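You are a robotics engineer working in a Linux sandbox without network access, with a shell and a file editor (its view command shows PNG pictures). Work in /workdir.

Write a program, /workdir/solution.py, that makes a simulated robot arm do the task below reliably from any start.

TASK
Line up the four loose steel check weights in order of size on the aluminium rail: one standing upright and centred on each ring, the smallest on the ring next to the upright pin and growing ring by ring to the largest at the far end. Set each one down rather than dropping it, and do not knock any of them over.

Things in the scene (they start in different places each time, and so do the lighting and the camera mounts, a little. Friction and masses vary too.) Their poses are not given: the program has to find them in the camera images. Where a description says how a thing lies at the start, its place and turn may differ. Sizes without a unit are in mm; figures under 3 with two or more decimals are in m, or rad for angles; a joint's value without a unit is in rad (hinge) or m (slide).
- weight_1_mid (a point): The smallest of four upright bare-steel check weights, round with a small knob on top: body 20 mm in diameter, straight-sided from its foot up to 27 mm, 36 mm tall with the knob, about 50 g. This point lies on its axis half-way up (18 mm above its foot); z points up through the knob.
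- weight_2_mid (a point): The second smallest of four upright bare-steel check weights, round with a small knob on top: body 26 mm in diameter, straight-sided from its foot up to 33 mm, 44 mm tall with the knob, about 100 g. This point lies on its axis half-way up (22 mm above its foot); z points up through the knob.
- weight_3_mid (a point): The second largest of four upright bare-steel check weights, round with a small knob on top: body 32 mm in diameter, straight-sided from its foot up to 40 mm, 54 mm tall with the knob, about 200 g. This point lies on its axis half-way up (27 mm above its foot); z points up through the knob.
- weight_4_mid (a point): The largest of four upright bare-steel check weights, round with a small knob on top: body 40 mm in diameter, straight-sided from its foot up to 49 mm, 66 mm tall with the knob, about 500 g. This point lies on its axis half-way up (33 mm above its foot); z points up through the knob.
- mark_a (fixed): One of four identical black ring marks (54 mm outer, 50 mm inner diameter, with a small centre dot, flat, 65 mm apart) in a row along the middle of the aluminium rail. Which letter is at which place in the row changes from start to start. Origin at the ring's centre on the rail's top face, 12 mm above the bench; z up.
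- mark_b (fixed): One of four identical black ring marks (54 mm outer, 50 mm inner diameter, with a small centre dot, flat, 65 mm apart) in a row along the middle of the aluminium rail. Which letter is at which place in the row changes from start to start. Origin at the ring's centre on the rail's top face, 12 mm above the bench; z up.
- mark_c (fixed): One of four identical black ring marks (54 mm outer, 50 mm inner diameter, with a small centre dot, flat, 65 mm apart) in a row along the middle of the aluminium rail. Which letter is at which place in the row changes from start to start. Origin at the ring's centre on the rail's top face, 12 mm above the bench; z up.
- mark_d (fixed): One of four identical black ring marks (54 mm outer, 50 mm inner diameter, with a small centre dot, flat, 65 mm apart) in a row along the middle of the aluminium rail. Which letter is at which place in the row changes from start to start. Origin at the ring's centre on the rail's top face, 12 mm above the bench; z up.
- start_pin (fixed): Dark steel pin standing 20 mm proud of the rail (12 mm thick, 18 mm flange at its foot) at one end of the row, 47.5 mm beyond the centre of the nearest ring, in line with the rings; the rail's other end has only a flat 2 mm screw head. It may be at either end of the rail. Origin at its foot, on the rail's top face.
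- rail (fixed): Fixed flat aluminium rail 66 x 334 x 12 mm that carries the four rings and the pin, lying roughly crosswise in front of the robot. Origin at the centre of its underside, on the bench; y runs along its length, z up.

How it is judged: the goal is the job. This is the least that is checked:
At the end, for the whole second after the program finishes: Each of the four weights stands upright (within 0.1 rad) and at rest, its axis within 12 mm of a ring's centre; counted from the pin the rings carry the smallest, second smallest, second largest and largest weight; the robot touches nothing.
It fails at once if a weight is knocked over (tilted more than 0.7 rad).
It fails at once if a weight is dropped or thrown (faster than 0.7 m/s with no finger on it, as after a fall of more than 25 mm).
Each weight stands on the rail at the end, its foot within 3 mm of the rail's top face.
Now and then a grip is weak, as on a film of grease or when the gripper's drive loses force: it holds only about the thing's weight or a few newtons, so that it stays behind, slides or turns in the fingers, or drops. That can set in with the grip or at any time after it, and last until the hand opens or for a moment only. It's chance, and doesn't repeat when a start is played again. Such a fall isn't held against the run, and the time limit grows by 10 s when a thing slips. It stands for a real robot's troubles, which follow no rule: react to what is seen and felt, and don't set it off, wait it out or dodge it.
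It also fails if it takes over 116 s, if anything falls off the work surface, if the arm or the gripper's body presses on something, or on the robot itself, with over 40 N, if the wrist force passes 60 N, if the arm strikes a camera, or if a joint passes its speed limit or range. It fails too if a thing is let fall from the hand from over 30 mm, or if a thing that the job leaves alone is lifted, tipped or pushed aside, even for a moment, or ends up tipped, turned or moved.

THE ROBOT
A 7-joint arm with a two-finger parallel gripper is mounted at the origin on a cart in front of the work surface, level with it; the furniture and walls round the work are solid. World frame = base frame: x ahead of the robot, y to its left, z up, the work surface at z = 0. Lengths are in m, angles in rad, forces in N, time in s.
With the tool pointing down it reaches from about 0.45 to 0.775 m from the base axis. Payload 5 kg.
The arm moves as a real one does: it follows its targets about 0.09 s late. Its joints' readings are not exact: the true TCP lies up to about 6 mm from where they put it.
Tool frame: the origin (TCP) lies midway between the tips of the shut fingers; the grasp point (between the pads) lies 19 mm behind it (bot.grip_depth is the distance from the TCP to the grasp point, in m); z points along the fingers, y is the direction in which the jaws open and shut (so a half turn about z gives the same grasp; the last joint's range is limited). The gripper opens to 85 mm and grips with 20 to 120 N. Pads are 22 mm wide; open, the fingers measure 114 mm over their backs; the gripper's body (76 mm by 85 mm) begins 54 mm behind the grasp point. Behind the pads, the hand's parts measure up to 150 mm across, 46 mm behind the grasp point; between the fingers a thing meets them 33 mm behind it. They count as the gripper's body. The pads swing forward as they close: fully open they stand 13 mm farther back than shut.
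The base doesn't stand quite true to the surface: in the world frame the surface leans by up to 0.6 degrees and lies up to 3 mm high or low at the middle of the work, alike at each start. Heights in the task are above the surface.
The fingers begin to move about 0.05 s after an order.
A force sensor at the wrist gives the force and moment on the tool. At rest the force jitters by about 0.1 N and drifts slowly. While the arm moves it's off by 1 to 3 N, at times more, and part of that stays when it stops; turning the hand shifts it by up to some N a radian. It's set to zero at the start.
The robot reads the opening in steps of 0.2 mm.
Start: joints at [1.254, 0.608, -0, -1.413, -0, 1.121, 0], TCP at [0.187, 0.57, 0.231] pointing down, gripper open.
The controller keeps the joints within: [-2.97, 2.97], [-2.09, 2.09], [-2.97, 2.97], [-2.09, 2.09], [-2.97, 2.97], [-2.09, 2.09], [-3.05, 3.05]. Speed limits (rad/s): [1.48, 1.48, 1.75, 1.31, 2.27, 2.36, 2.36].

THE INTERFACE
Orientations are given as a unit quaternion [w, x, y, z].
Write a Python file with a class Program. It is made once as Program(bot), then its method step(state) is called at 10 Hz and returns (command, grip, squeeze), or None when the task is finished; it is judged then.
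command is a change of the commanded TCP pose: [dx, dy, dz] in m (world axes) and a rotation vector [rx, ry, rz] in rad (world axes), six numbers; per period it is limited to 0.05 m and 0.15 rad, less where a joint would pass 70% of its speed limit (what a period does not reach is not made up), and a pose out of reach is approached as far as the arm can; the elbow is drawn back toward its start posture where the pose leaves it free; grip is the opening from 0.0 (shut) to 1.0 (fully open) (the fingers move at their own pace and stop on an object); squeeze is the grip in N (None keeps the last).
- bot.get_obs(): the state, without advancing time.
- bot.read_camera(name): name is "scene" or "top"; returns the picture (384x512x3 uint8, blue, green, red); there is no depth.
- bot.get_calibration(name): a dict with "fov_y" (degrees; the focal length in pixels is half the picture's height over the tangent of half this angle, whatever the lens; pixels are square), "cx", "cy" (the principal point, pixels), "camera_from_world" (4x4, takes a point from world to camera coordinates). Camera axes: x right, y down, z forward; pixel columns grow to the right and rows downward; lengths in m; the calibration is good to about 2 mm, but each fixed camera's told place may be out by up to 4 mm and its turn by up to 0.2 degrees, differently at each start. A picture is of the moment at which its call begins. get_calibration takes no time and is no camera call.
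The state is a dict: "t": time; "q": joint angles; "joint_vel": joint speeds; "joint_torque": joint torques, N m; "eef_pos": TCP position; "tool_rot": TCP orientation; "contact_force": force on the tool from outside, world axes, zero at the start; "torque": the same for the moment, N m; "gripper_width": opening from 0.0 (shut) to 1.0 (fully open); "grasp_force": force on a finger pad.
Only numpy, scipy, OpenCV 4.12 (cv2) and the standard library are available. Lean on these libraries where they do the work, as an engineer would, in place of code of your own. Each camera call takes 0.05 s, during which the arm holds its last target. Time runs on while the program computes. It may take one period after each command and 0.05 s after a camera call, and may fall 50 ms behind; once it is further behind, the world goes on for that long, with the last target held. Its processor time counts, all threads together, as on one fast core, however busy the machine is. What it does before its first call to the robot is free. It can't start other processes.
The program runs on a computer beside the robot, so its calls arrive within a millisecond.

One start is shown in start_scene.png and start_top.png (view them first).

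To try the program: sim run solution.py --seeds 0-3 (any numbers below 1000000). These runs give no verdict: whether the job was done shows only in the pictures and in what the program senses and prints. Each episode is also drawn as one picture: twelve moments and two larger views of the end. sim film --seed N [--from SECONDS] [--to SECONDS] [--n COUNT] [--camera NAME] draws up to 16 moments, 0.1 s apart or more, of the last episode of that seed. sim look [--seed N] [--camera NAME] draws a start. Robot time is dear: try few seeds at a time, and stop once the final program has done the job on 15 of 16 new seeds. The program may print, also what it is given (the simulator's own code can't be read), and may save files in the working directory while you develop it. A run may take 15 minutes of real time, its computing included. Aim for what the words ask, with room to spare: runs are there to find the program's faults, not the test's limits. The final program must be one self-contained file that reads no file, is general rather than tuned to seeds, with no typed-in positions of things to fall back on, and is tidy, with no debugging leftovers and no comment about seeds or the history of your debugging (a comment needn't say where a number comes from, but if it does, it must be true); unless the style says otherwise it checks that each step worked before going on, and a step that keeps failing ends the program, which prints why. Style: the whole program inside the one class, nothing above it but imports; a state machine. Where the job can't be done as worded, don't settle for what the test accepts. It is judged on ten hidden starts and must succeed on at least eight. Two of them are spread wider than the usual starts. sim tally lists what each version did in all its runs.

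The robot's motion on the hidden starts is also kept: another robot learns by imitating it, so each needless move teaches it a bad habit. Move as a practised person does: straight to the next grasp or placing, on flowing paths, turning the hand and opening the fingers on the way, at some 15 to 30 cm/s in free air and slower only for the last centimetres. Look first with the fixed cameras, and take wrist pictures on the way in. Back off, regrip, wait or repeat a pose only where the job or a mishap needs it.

View /workdir/start_scene.png

View /workdir/start_top.png

```bash
cd /workdir; ls -la; sim --help; sim run --help; sim look --help; sim film --help; nproc; python3 -V
```

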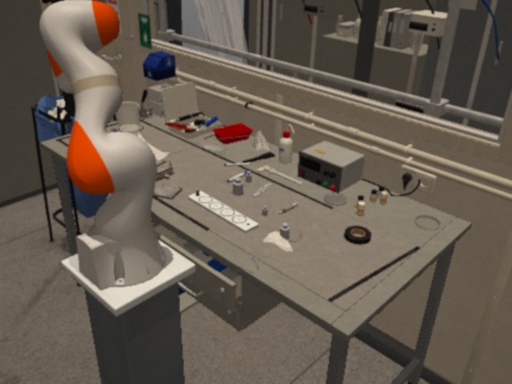

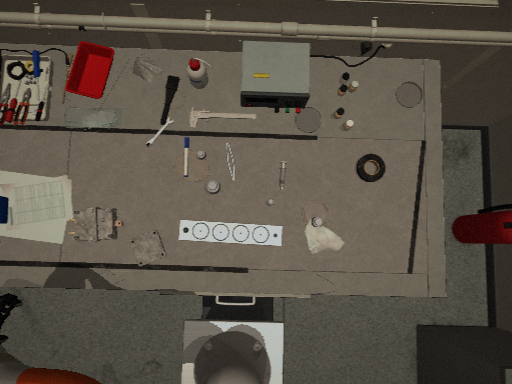

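```text
total 616
drwxr-xr-x  3 agent agent   4096 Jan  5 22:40 .
drwxr-xr-x 23 root  root    4096 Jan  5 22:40 ..
drwxr-xr-x  2 agent agent   4096 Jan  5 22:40 pics
-rw-r--r--  1 agent agent 299911 Jan  1  1970 start_scene.png
-rw-r--r--  1 agent agent 312734 Jan  1  1970 start_top.png
usage: sim [-h] {run,look,film,tally} ...

positional arguments:
  {run,look,film,tally}

options:
  -h, --help            show this help message and exit
usage: sim run [-h] [--seeds SEEDS] [--film] program

positional arguments:
  program

options:
  -h, --help     show this help message and exit
  --seeds SEEDS
  --film
usage: sim look [-h] [--seed SEED] [--camera CAMERA]

options:
  -h, --help       show this help message and exit
  --seed SEED
  --camera CAMERA
usage: sim film [-h] [--seed SEED] [--from START] [--to STOP] [--n N]
                [--camera CAMERA]

options:
  -h, --help       show this help message and exit
  --seed SEED
  --from START
  --to STOP
  --n N
  --camera CAMERA
4
Python 3.13.15
```

```bash
cd /workdir; ls pics; sim tally; mkdir -p data; cat > grab.py <<'E'
import numpy as np, cv2, pickle, time, os
class Program:
    def __init__(s,bot):
        d={'obs':bot.get_obs()}
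        for n in ('top','scene'):
            d[n]=[bot.read_camera(n) for i in range(4)]
            d[n+'_cal']=bot.get_calibration(n)
        print(d['obs'],d['top_cal'],d['scene_cal'])
        k=int(d['top'][0].sum())
        print('KEY',k)
        pickle.dump(d,open('/workdir/data/%d.pkl'%k,'wb'))
    def step(s,st): return None
E
time sim run grab.py --seeds 0-1; sim look --seed 2; ls data pics
```

```text
no runs yet
seed 0: ran (1.7 s)
  peaks (forces smoothed over 0.04 s; joint_speed as a share of its limit): {'wrist_N': 0.03, 'joint_speed': 0.0}
  printed:
    {'t': 0.0, 'q': array([ 1.25399849e+00,  6.07799366e-01,  2.79950340e-06, -1.41319903e+00,
            6.67234570e-08,  1.12059634e+00,  2.76833461e-06]), 'joint_vel': array([-0.00336662, -0.00129285, -0.00267179, -0.00031853,  0.00169728,
            0.00463573,  0.00045325]), 'joint_torque': array([-1.97384329e-01, -5.87689338e+01, -5.99649466e-01,  2.37400752e+01,
           -6.49049847e-01,  2.44483151e-02,  6.32890719e-03]), 'eef_pos': array([0.18691033, 0.57013297, 0.23132183]), 'tool_rot': array([-6.20017989e-08,  8.09791892e-01,  5.86717216e-01, -1.32801894e-06]), 'contact_force': array([0., 0., 0.]), 'torque': array([-0.00446669, -0.00288922, -0.00671861]), 'grasp_force': 0.0, 'gripper_width': 1.0009953161592504} {'fov_y': 49.38424257081559, 'cx': 256.95941439523364, 'cy': 189.48503882011798, 'camera_from_world': array([[ 0.00407984, -0.99997372, -0.00599319, -0.03482912],
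           [-0.99402646, -0.00340178, -0.10908634,  0.56206685],
           [ 0.10906308,  0.00640245, -0.99401421,  1.32665388],
           [ 0.        ,  0.        ,  0.        ,  1.        ]])} {'fov_y': 42.03950989845808, 'cx': 255.23600707772005, 'cy': 189.81848905022218, 'camera_from_world': array([[ 0.67642459, -0.7357294 , -0.03394152, -0.40650897],
           [-0.37496647, -0.30434481, -0.87565654,  0.22868931],
           [ 0.63391634,  0.60504255, -0.48174017,  1.61345945],
           [ 0.        ,  0.        ,  0.        ,  1.        ]])}
    KEY 54820045
seed 1: ran (1.7 s)
  peaks (forces smoothed over 0.04 s; joint_speed as a share of its limit): {'wrist_N': 0.03, 'joint_speed': 0.0}
  printed:
    {'t': 0.0, 'q': array([ 1.25400028e+00,  6.07801000e-01,  3.13583541e-07, -1.41320080e+00,
            5.70271014e-07,  1.12060105e+00, -7.54999269e-07]), 'joint_vel': array([-2.88548595e-03, -7.09496269e-05,  3.60549072e-03,  2.52780891e-03,
            2.11028311e-03,  2.13828761e-03,  1.39587486e-03]), 'joint_torque': array([-1.96468069e-01, -5.87621159e+01, -5.96371880e-01,  2.37481911e+01,
           -6.42976599e-01,  2.70668448e-02,  6.22215809e-03]), 'eef_pos': array([0.18690975, 0.57013057, 0.23132021]), 'tool_rot': array([ 2.71214383e-06,  8.09790998e-01,  5.86718450e-01, -4.33348491e-06]), 'contact_force': array([0., 0., 0.]), 'torque': array([ 0.00662999, -0.01516911,  0.00448793]), 'grasp_force': 0.0, 'gripper_width': 1.0009953161592504} {'fov_y': 49.38424257081559, 'cx': 256.95941439523364, 'cy': 189.48503882011798, 'camera_from_world': array([[-1.93243020e-02, -9.99811583e-01, -1.83584446e-03,
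            -4.22476951e-02],
           [-9.96218915e-01,  1.94103562e-02, -8.46824192e-02,
             5.32454002e-01],
           [ 8.47020979e-02,  1.92474332e-04, -9.96406301e-01,
             1.33662061e+00],
           [ 0.00000000e+00,  0.00000000e+00,  0.00000000e+00,
             1.00000000e+00]])} {'fov_y': 42.03950989845808, 'cx': 255.23600707772005, 'cy': 189.81848905022218, 'camera_from_world': array([[ 0.68378285, -0.72962507, -0.00939518, -0.41539673],
           [-0.35577829, -0.32212805, -0.87730002,  0.23684018],
           [ 0.63707364,  0.60322531, -0.47985039,  1.59333039],
           [ 0.        ,  0.        ,  0.        ,  1.        ]])}
    KEY 52020952
2 run
picture: /workdir/pics/look_1.png
data:
52020952.pkl
54820045.pkl

pics:
look_1.png

real	0m8.141s
user	0m0.028s
sys	0m0.000s
```

```bash
cd /workdir; sed -i '/print(d\[/d' grab.py; mv data/54820045.pkl data/s0.pkl; mv data/52020952.pkl data/s1.pkl
cat > getdata.sh <<'E'
sim run grab.py --seeds $1 | awk '/^seed/{s=$2; sub(":","",s)} /KEY/{system("mv data/"$2".pkl data/s"s".pkl")}'
E
bash getdata.sh 2-15; ls data
python3 -c "
import pickle,cv2,numpy as np
for name,box in (('top',(120,110,390,290)),('scene',(140,140,350,280))):
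  for b in range(2):
    T=[]
    for s in range(b*6,b*6+6):
        d=pickle.load(open(f'data/s{s}.pkl','rb'))
        im=np.mean(d[name],0).astype('uint8')[box[1]:box[3],box[0]:box[2]]
        T.append(cv2.resize(im,(810,540),interpolation=cv2.INTER_CUBIC))
        if b==0: print(np.std(np.array(d[name],float),0,ddof=1).mean())
    cv2.imwrite(f'pics/{name}{b}.png',np.vstack([np.hstack(T[i:i+2]) for i in (0,2,4)]))
"
```

View /workdir/pics/top0.png

View /workdir/pics/scene0.png

View /workdir/pics/top1.png

View /workdir/pics/scene1.png

```text
s0.pkl
s1.pkl
s10.pkl
s11.pkl
s12.pkl
s13.pkl
s14.pkl
s15.pkl
s2.pkl
s3.pkl
s4.pkl
s5.pkl
s6.pkl
s7.pkl
s8.pkl
s9.pkl
1.8345451277357168
1.857088665868734
1.8570940981506514
1.8462740636001358
1.8622213136149424
1.9032734585089892
1.1721677788109288
1.1692914823786444
1.1755465610537525
1.1927808316080704
1.1800970468817613
1.1807988450262252
```

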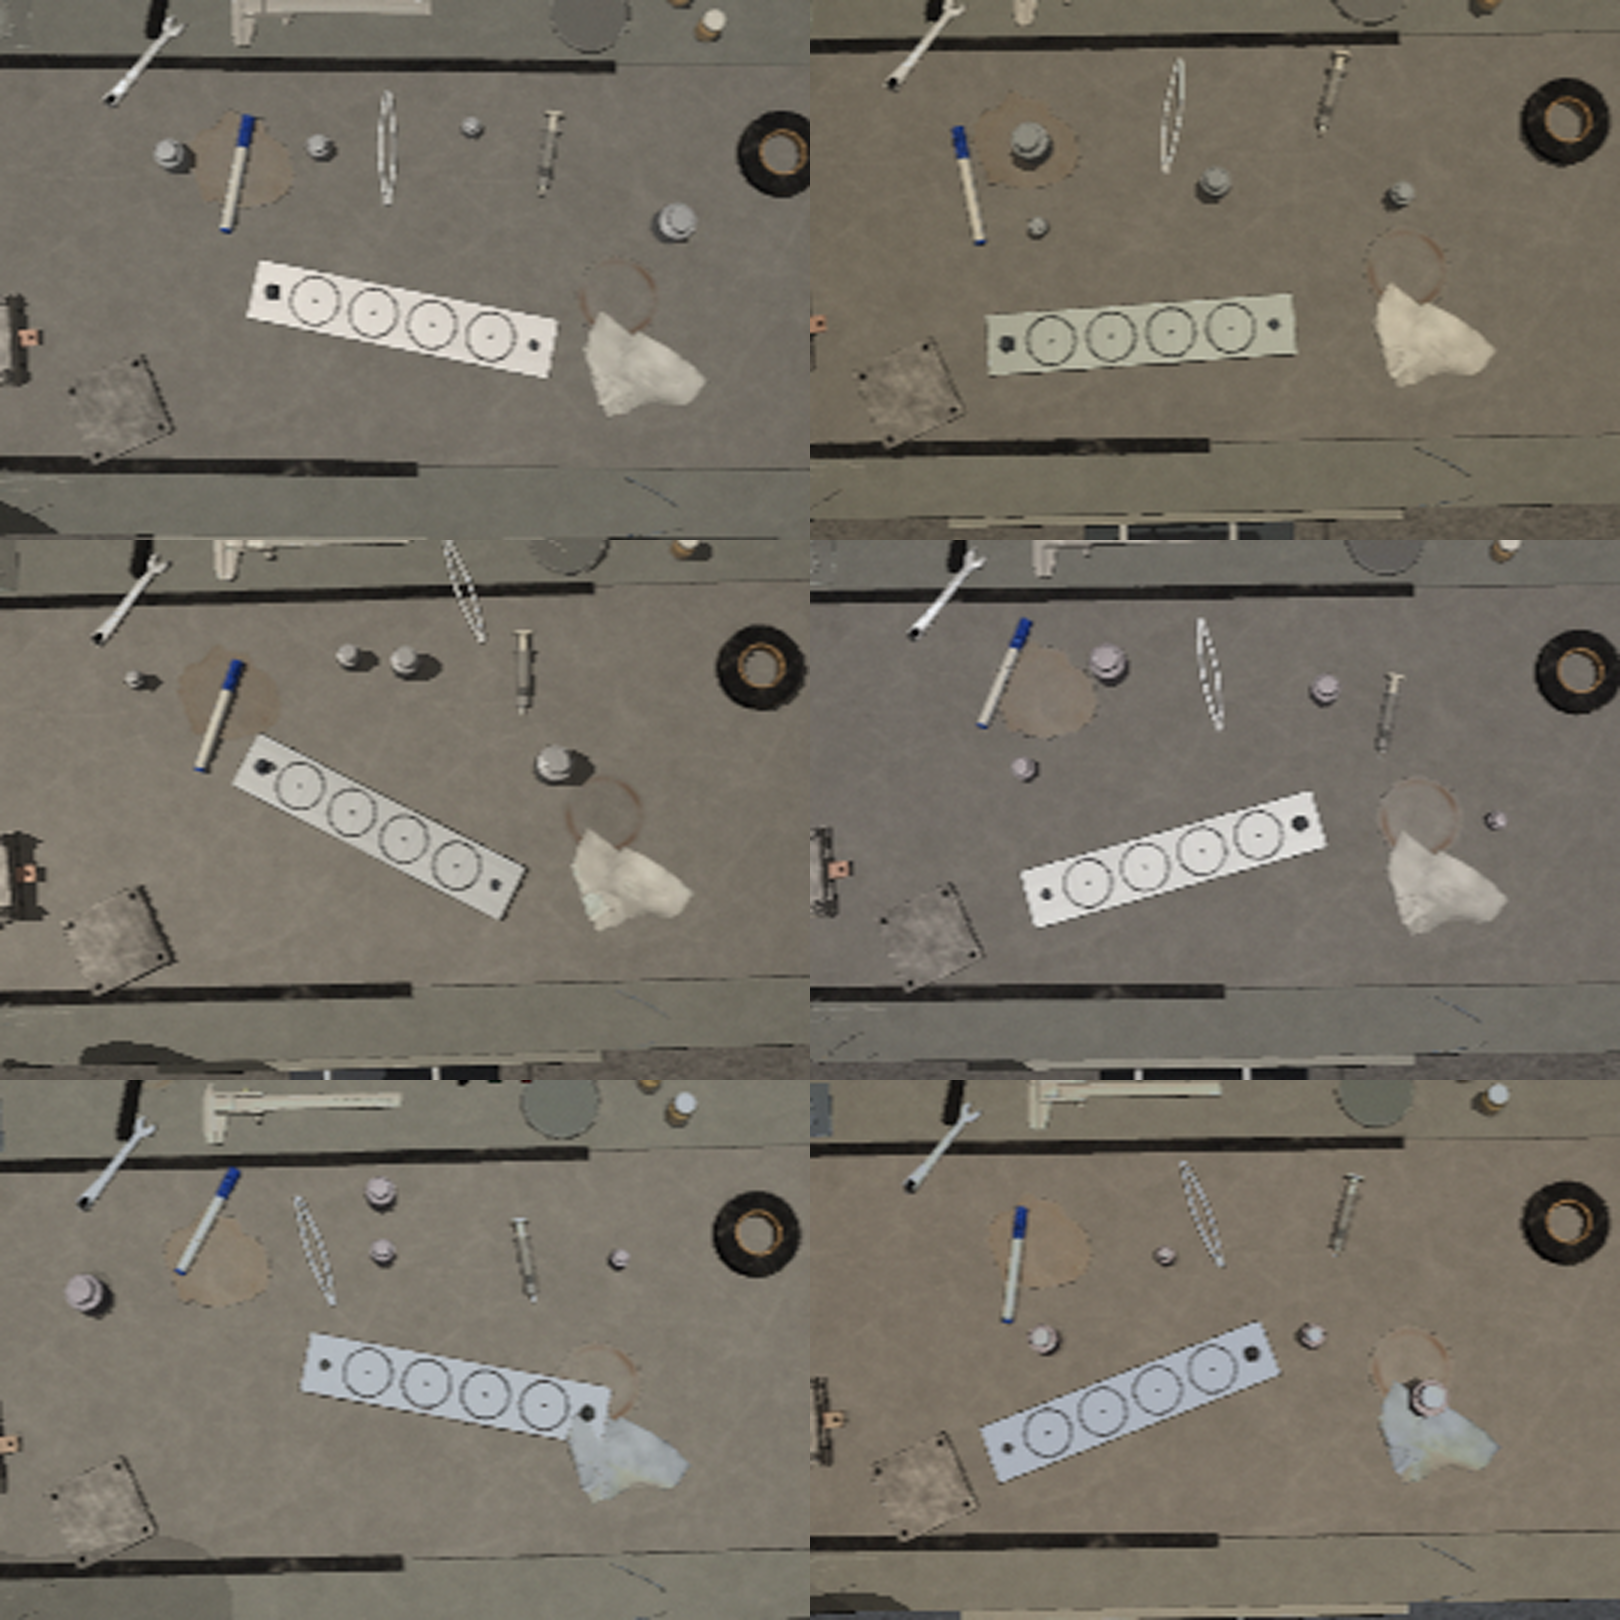

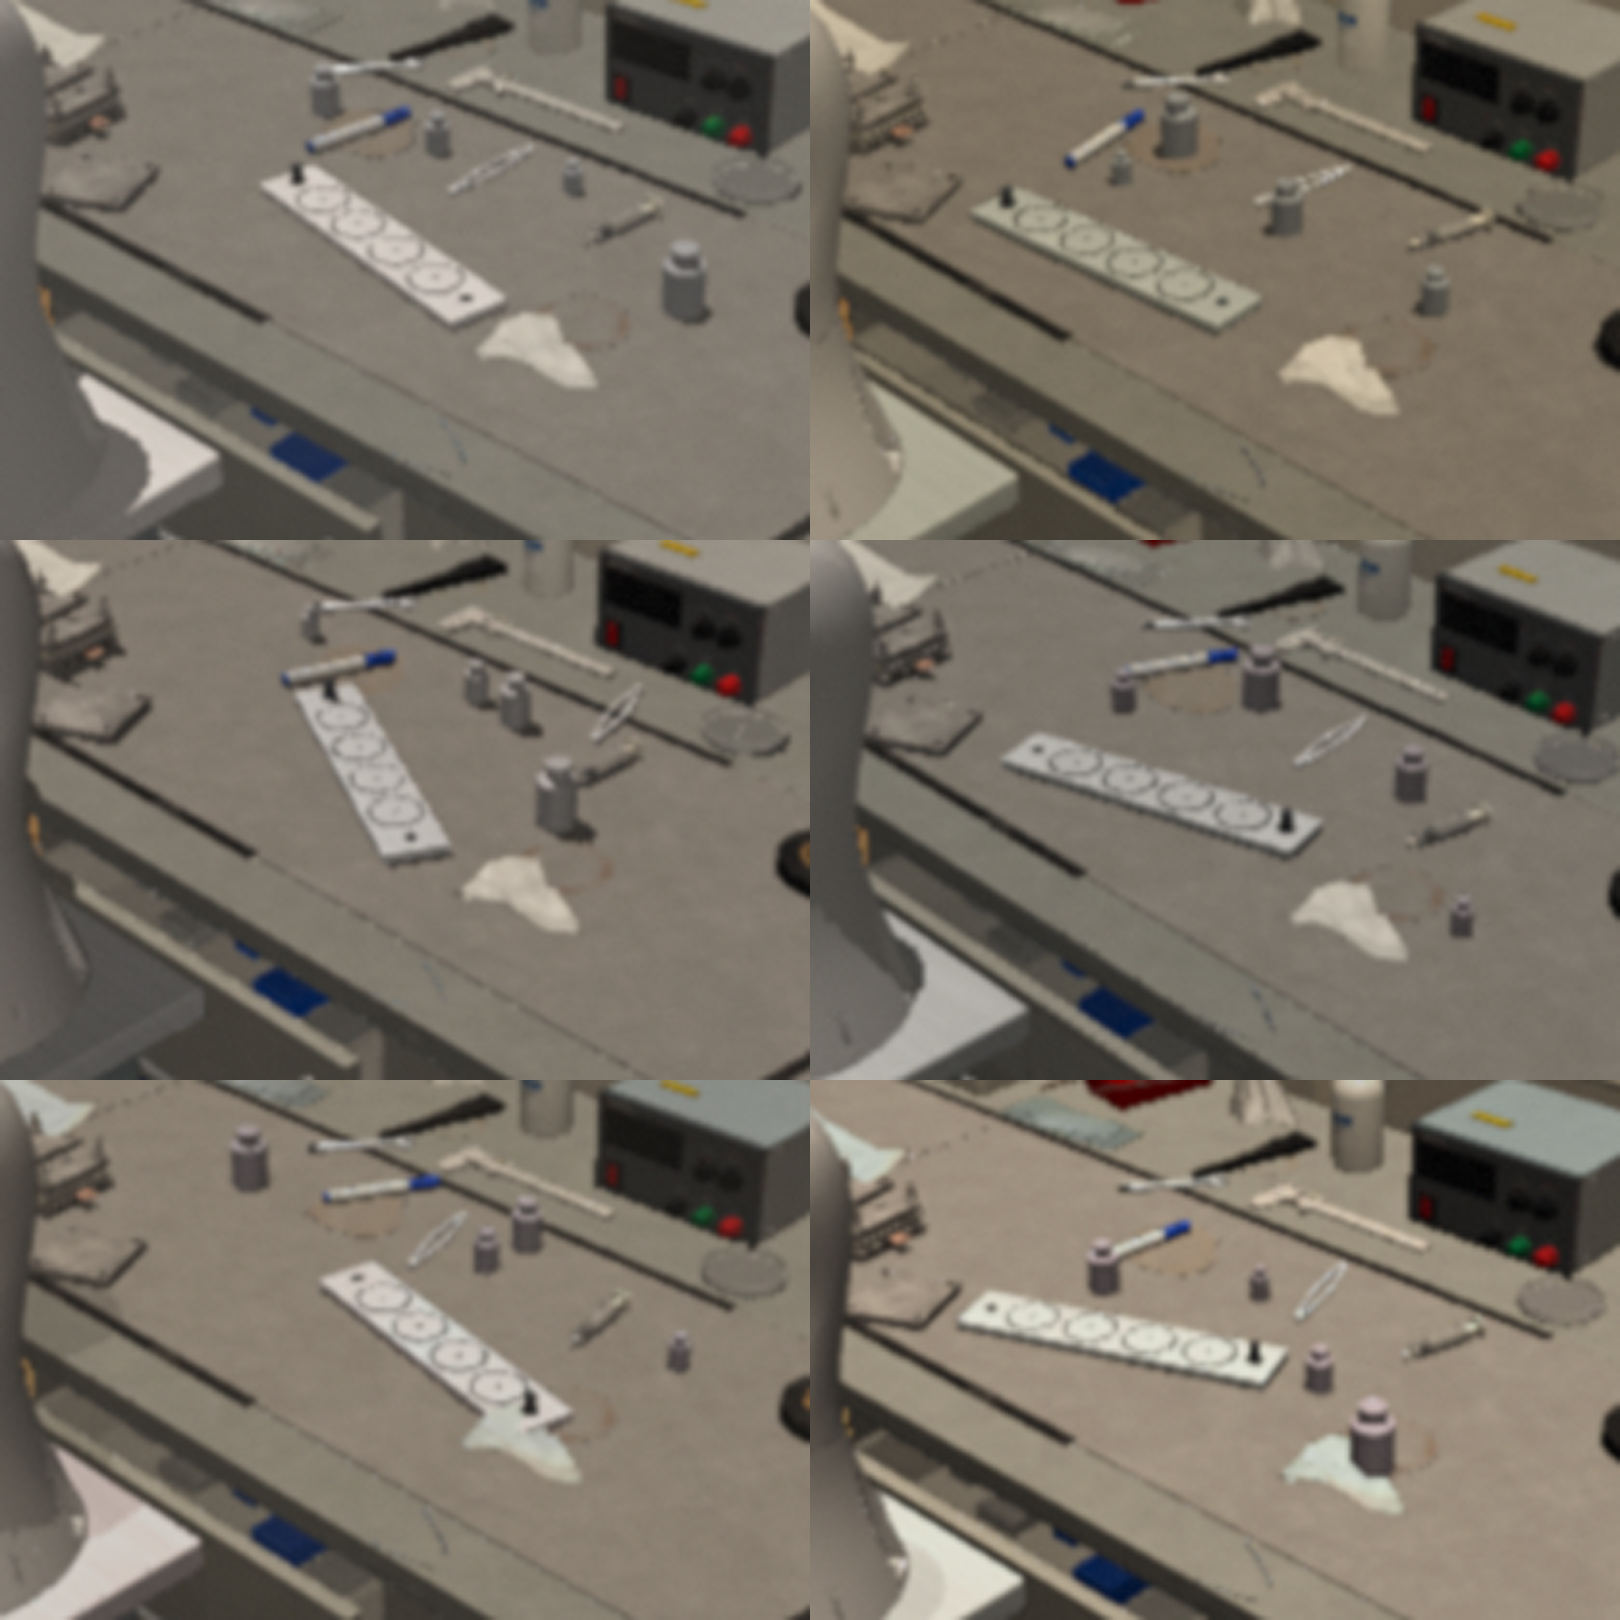

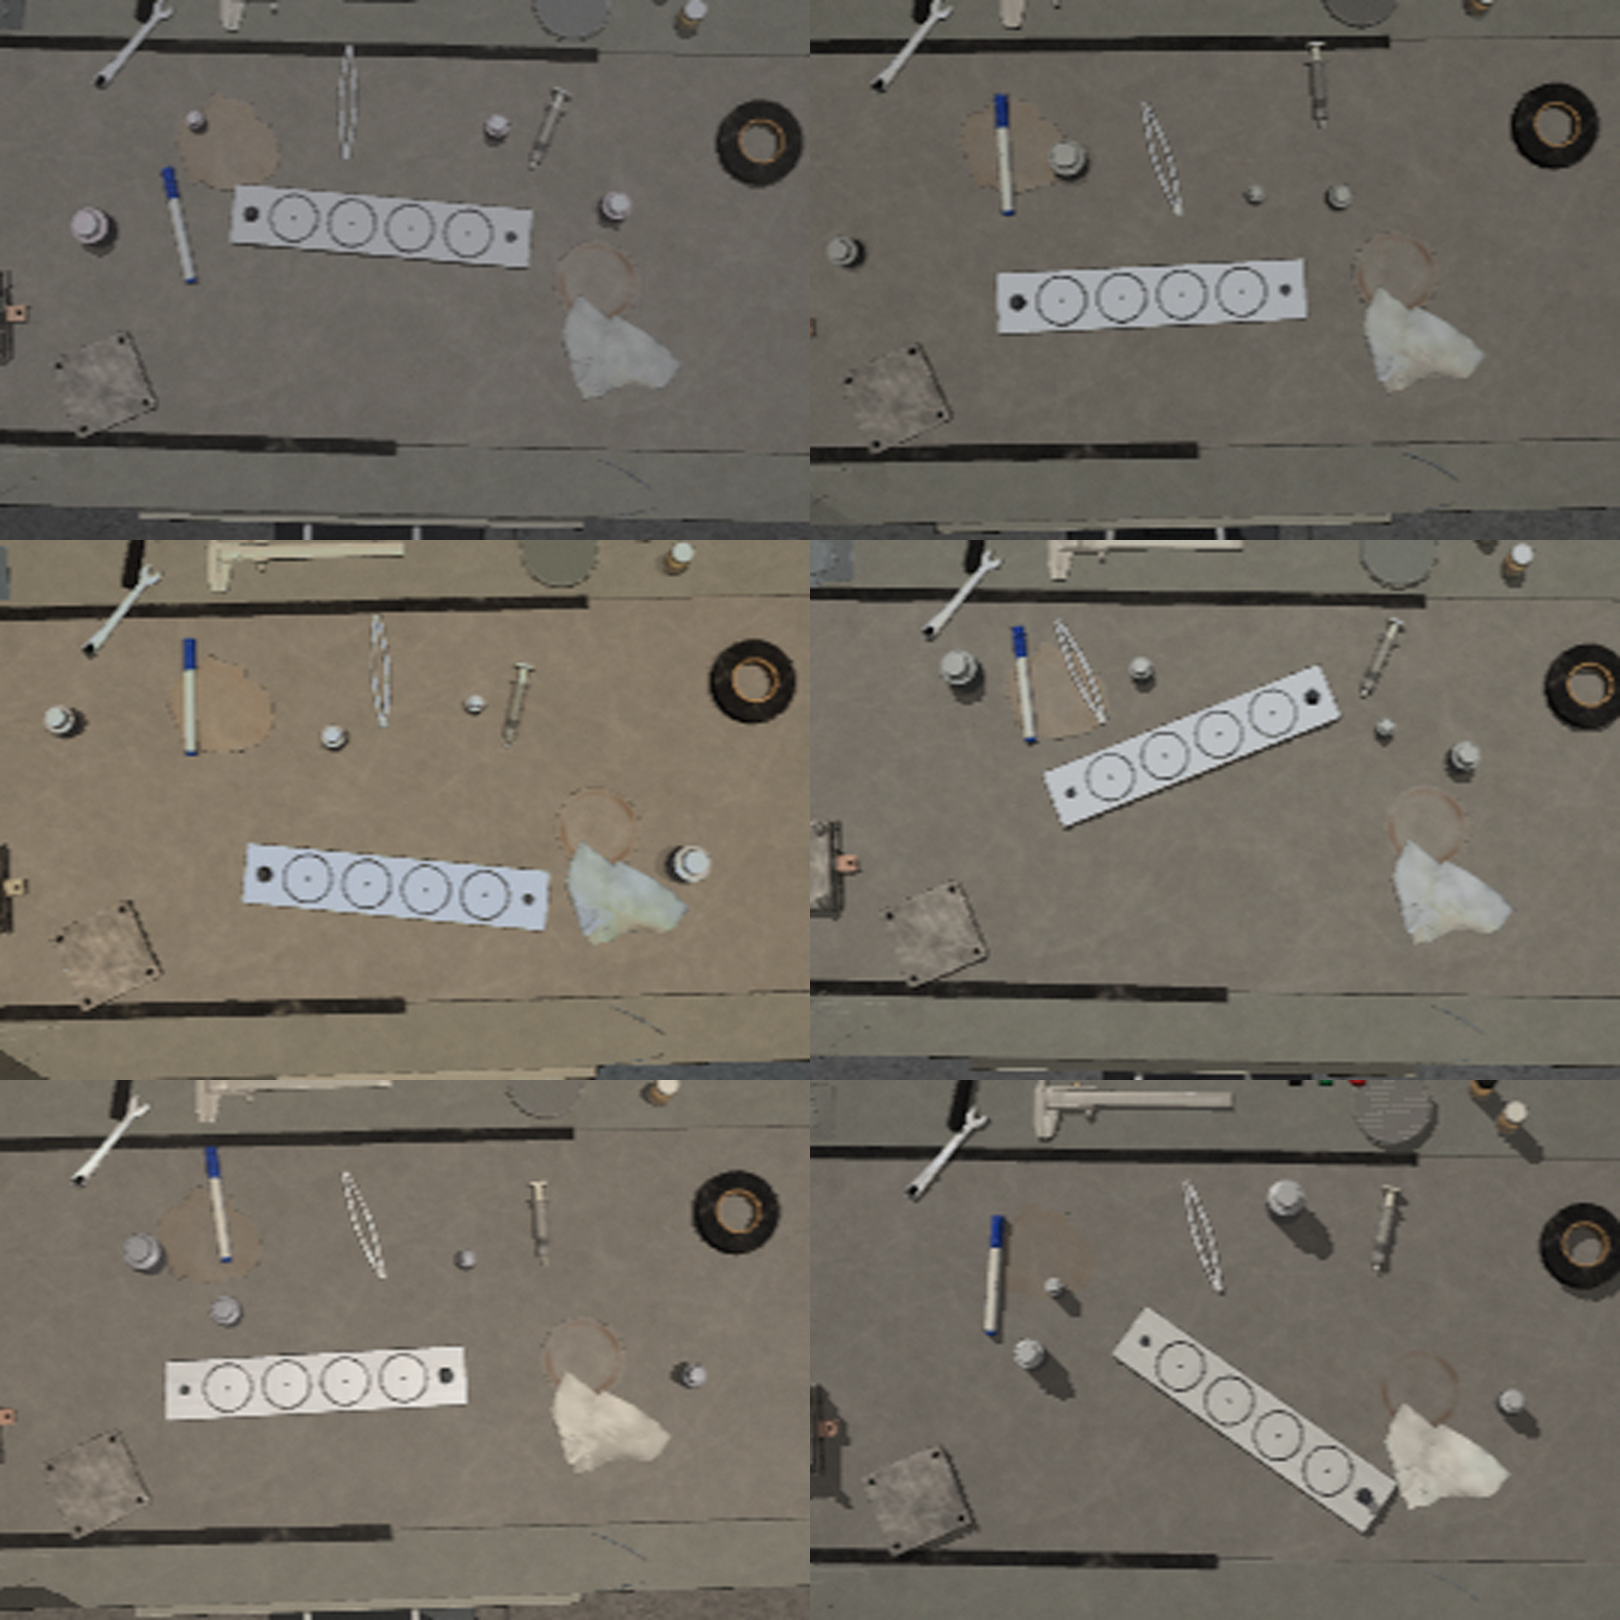

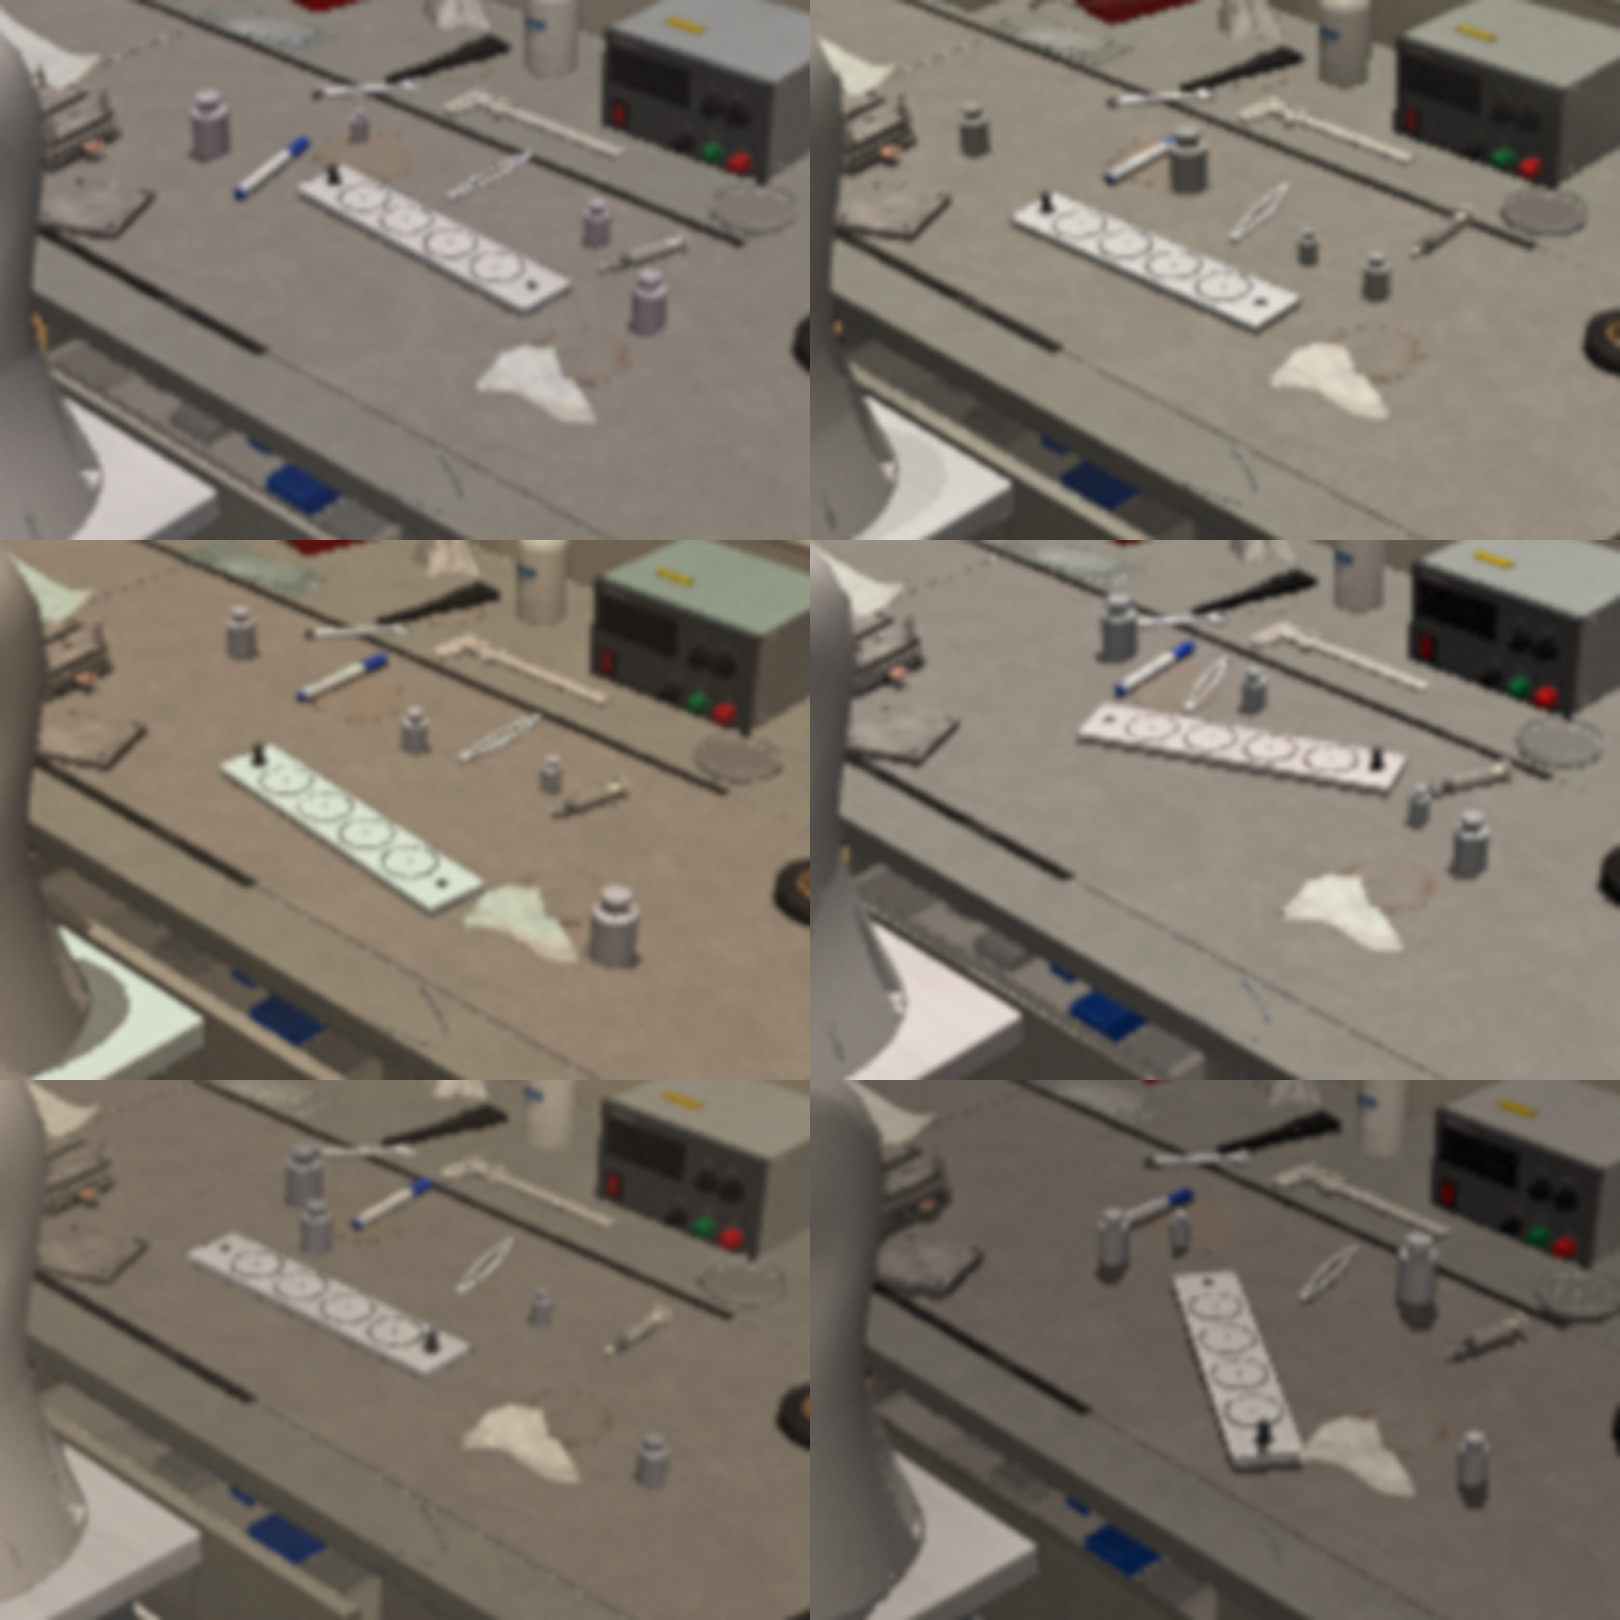

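```bash
cd /workdir; cat > lens.py <<'E'
import pickle,cv2,numpy as np
from scipy import ndimage as ni
L=lambda s:pickle.load(open(f'data/s{s}.pkl','rb'))
T=[]
for s,n,u,v in [(8,'top',350,218),(8,'scene',299,240),(5,'top',326,216),(5,'scene',286,233),(11,'top',278,149),(11,'scene',297,189),(0,'top',345,184),(0,'scene',317,213)]:
    im=np.mean(L(s)[n],0)[v-16:v+16,u-16:u+16]
    T.append(cv2.resize(np.clip(im*1.3,0,255).astype('uint8'),(384,384),interpolation=cv2.INTER_NEAREST))
cv2.imwrite('pics/z.png',np.vstack([np.hstack(T[:4]),np.hstack(T[4:])]))
d=L(0)
cv2.imwrite('pics/full.png',np.vstack([cv2.resize(np.clip(np.mean(d[n],0)*1.3,0,255).astype('uint8'),None,fx=2.5,fy=2.5,interpolation=cv2.INTER_CUBIC) for n in('top','scene')]))
for s in range(16):
    d=L(s); print([np.round(np.linalg.inv(d[n+'_cal']['camera_from_world'])[:3,3],3) for n in ('top','scene')],d['top_cal']['fov_y'],d['scene_cal']['cx'])
E
python3 lens.py
```

View /workdir/pics/z.png

View /workdir/pics/full.png

```text
[array([ 0.414, -0.041,  1.38 ]), array([-0.662, -1.206,  0.964])] 49.38424257081559 255.23600707772005
[array([ 0.416, -0.053,  1.377]), array([-0.647, -1.188,  0.968])] 49.38424257081559 255.23600707772005
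[array([ 0.401, -0.06 ,  1.403]), array([-0.666, -1.208,  0.974])] 49.38424257081559 255.23600707772005
[array([ 0.416, -0.06 ,  1.399]), array([-0.657, -1.196,  0.978])] 49.38424257081559 255.23600707772005
[array([ 0.418, -0.054,  1.374]), array([-0.65 , -1.185,  0.988])] 49.38424257081559 255.23600707772005
[array([ 0.392, -0.054,  1.404]), array([-0.656, -1.179,  0.966])] 49.38424257081559 255.23600707772005
[array([ 0.401, -0.073,  1.403]), array([-0.645, -1.18 ,  0.99 ])] 49.38424257081559 255.23600707772005
[array([ 0.418, -0.043,  1.373]), array([-0.675, -1.201,  0.962])] 49.38424257081559 255.23600707772005
[array([ 0.391, -0.047,  1.394]), array([-0.678, -1.188,  0.985])] 49.38424257081559 255.23600707772005
[array([ 0.388, -0.06 ,  1.4  ]), array([-0.664, -1.175,  0.965])] 49.38424257081559 255.23600707772005
[array([ 0.404, -0.057,  1.407]), array([-0.675, -1.186,  0.963])] 49.38424257081559 255.23600707772005
[array([ 0.394, -0.055,  1.374]), array([-0.674, -1.183,  0.986])] 49.38424257081559 255.23600707772005
[array([ 0.398, -0.062,  1.406]), array([-0.645, -1.192,  0.981])] 49.38424257081559 255.23600707772005
[array([ 0.416, -0.069,  1.382]), array([-0.657, -1.189,  0.967])] 49.38424257081559 255.23600707772005
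[array([ 0.392, -0.06 ,  1.374]), array([-0.656, -1.192,  0.964])] 49.38424257081559 255.23600707772005
[array([ 0.394, -0.069,  1.372]), array([-0.68 , -1.193,  0.963])] 49.38424257081559 255.23600707772005
```

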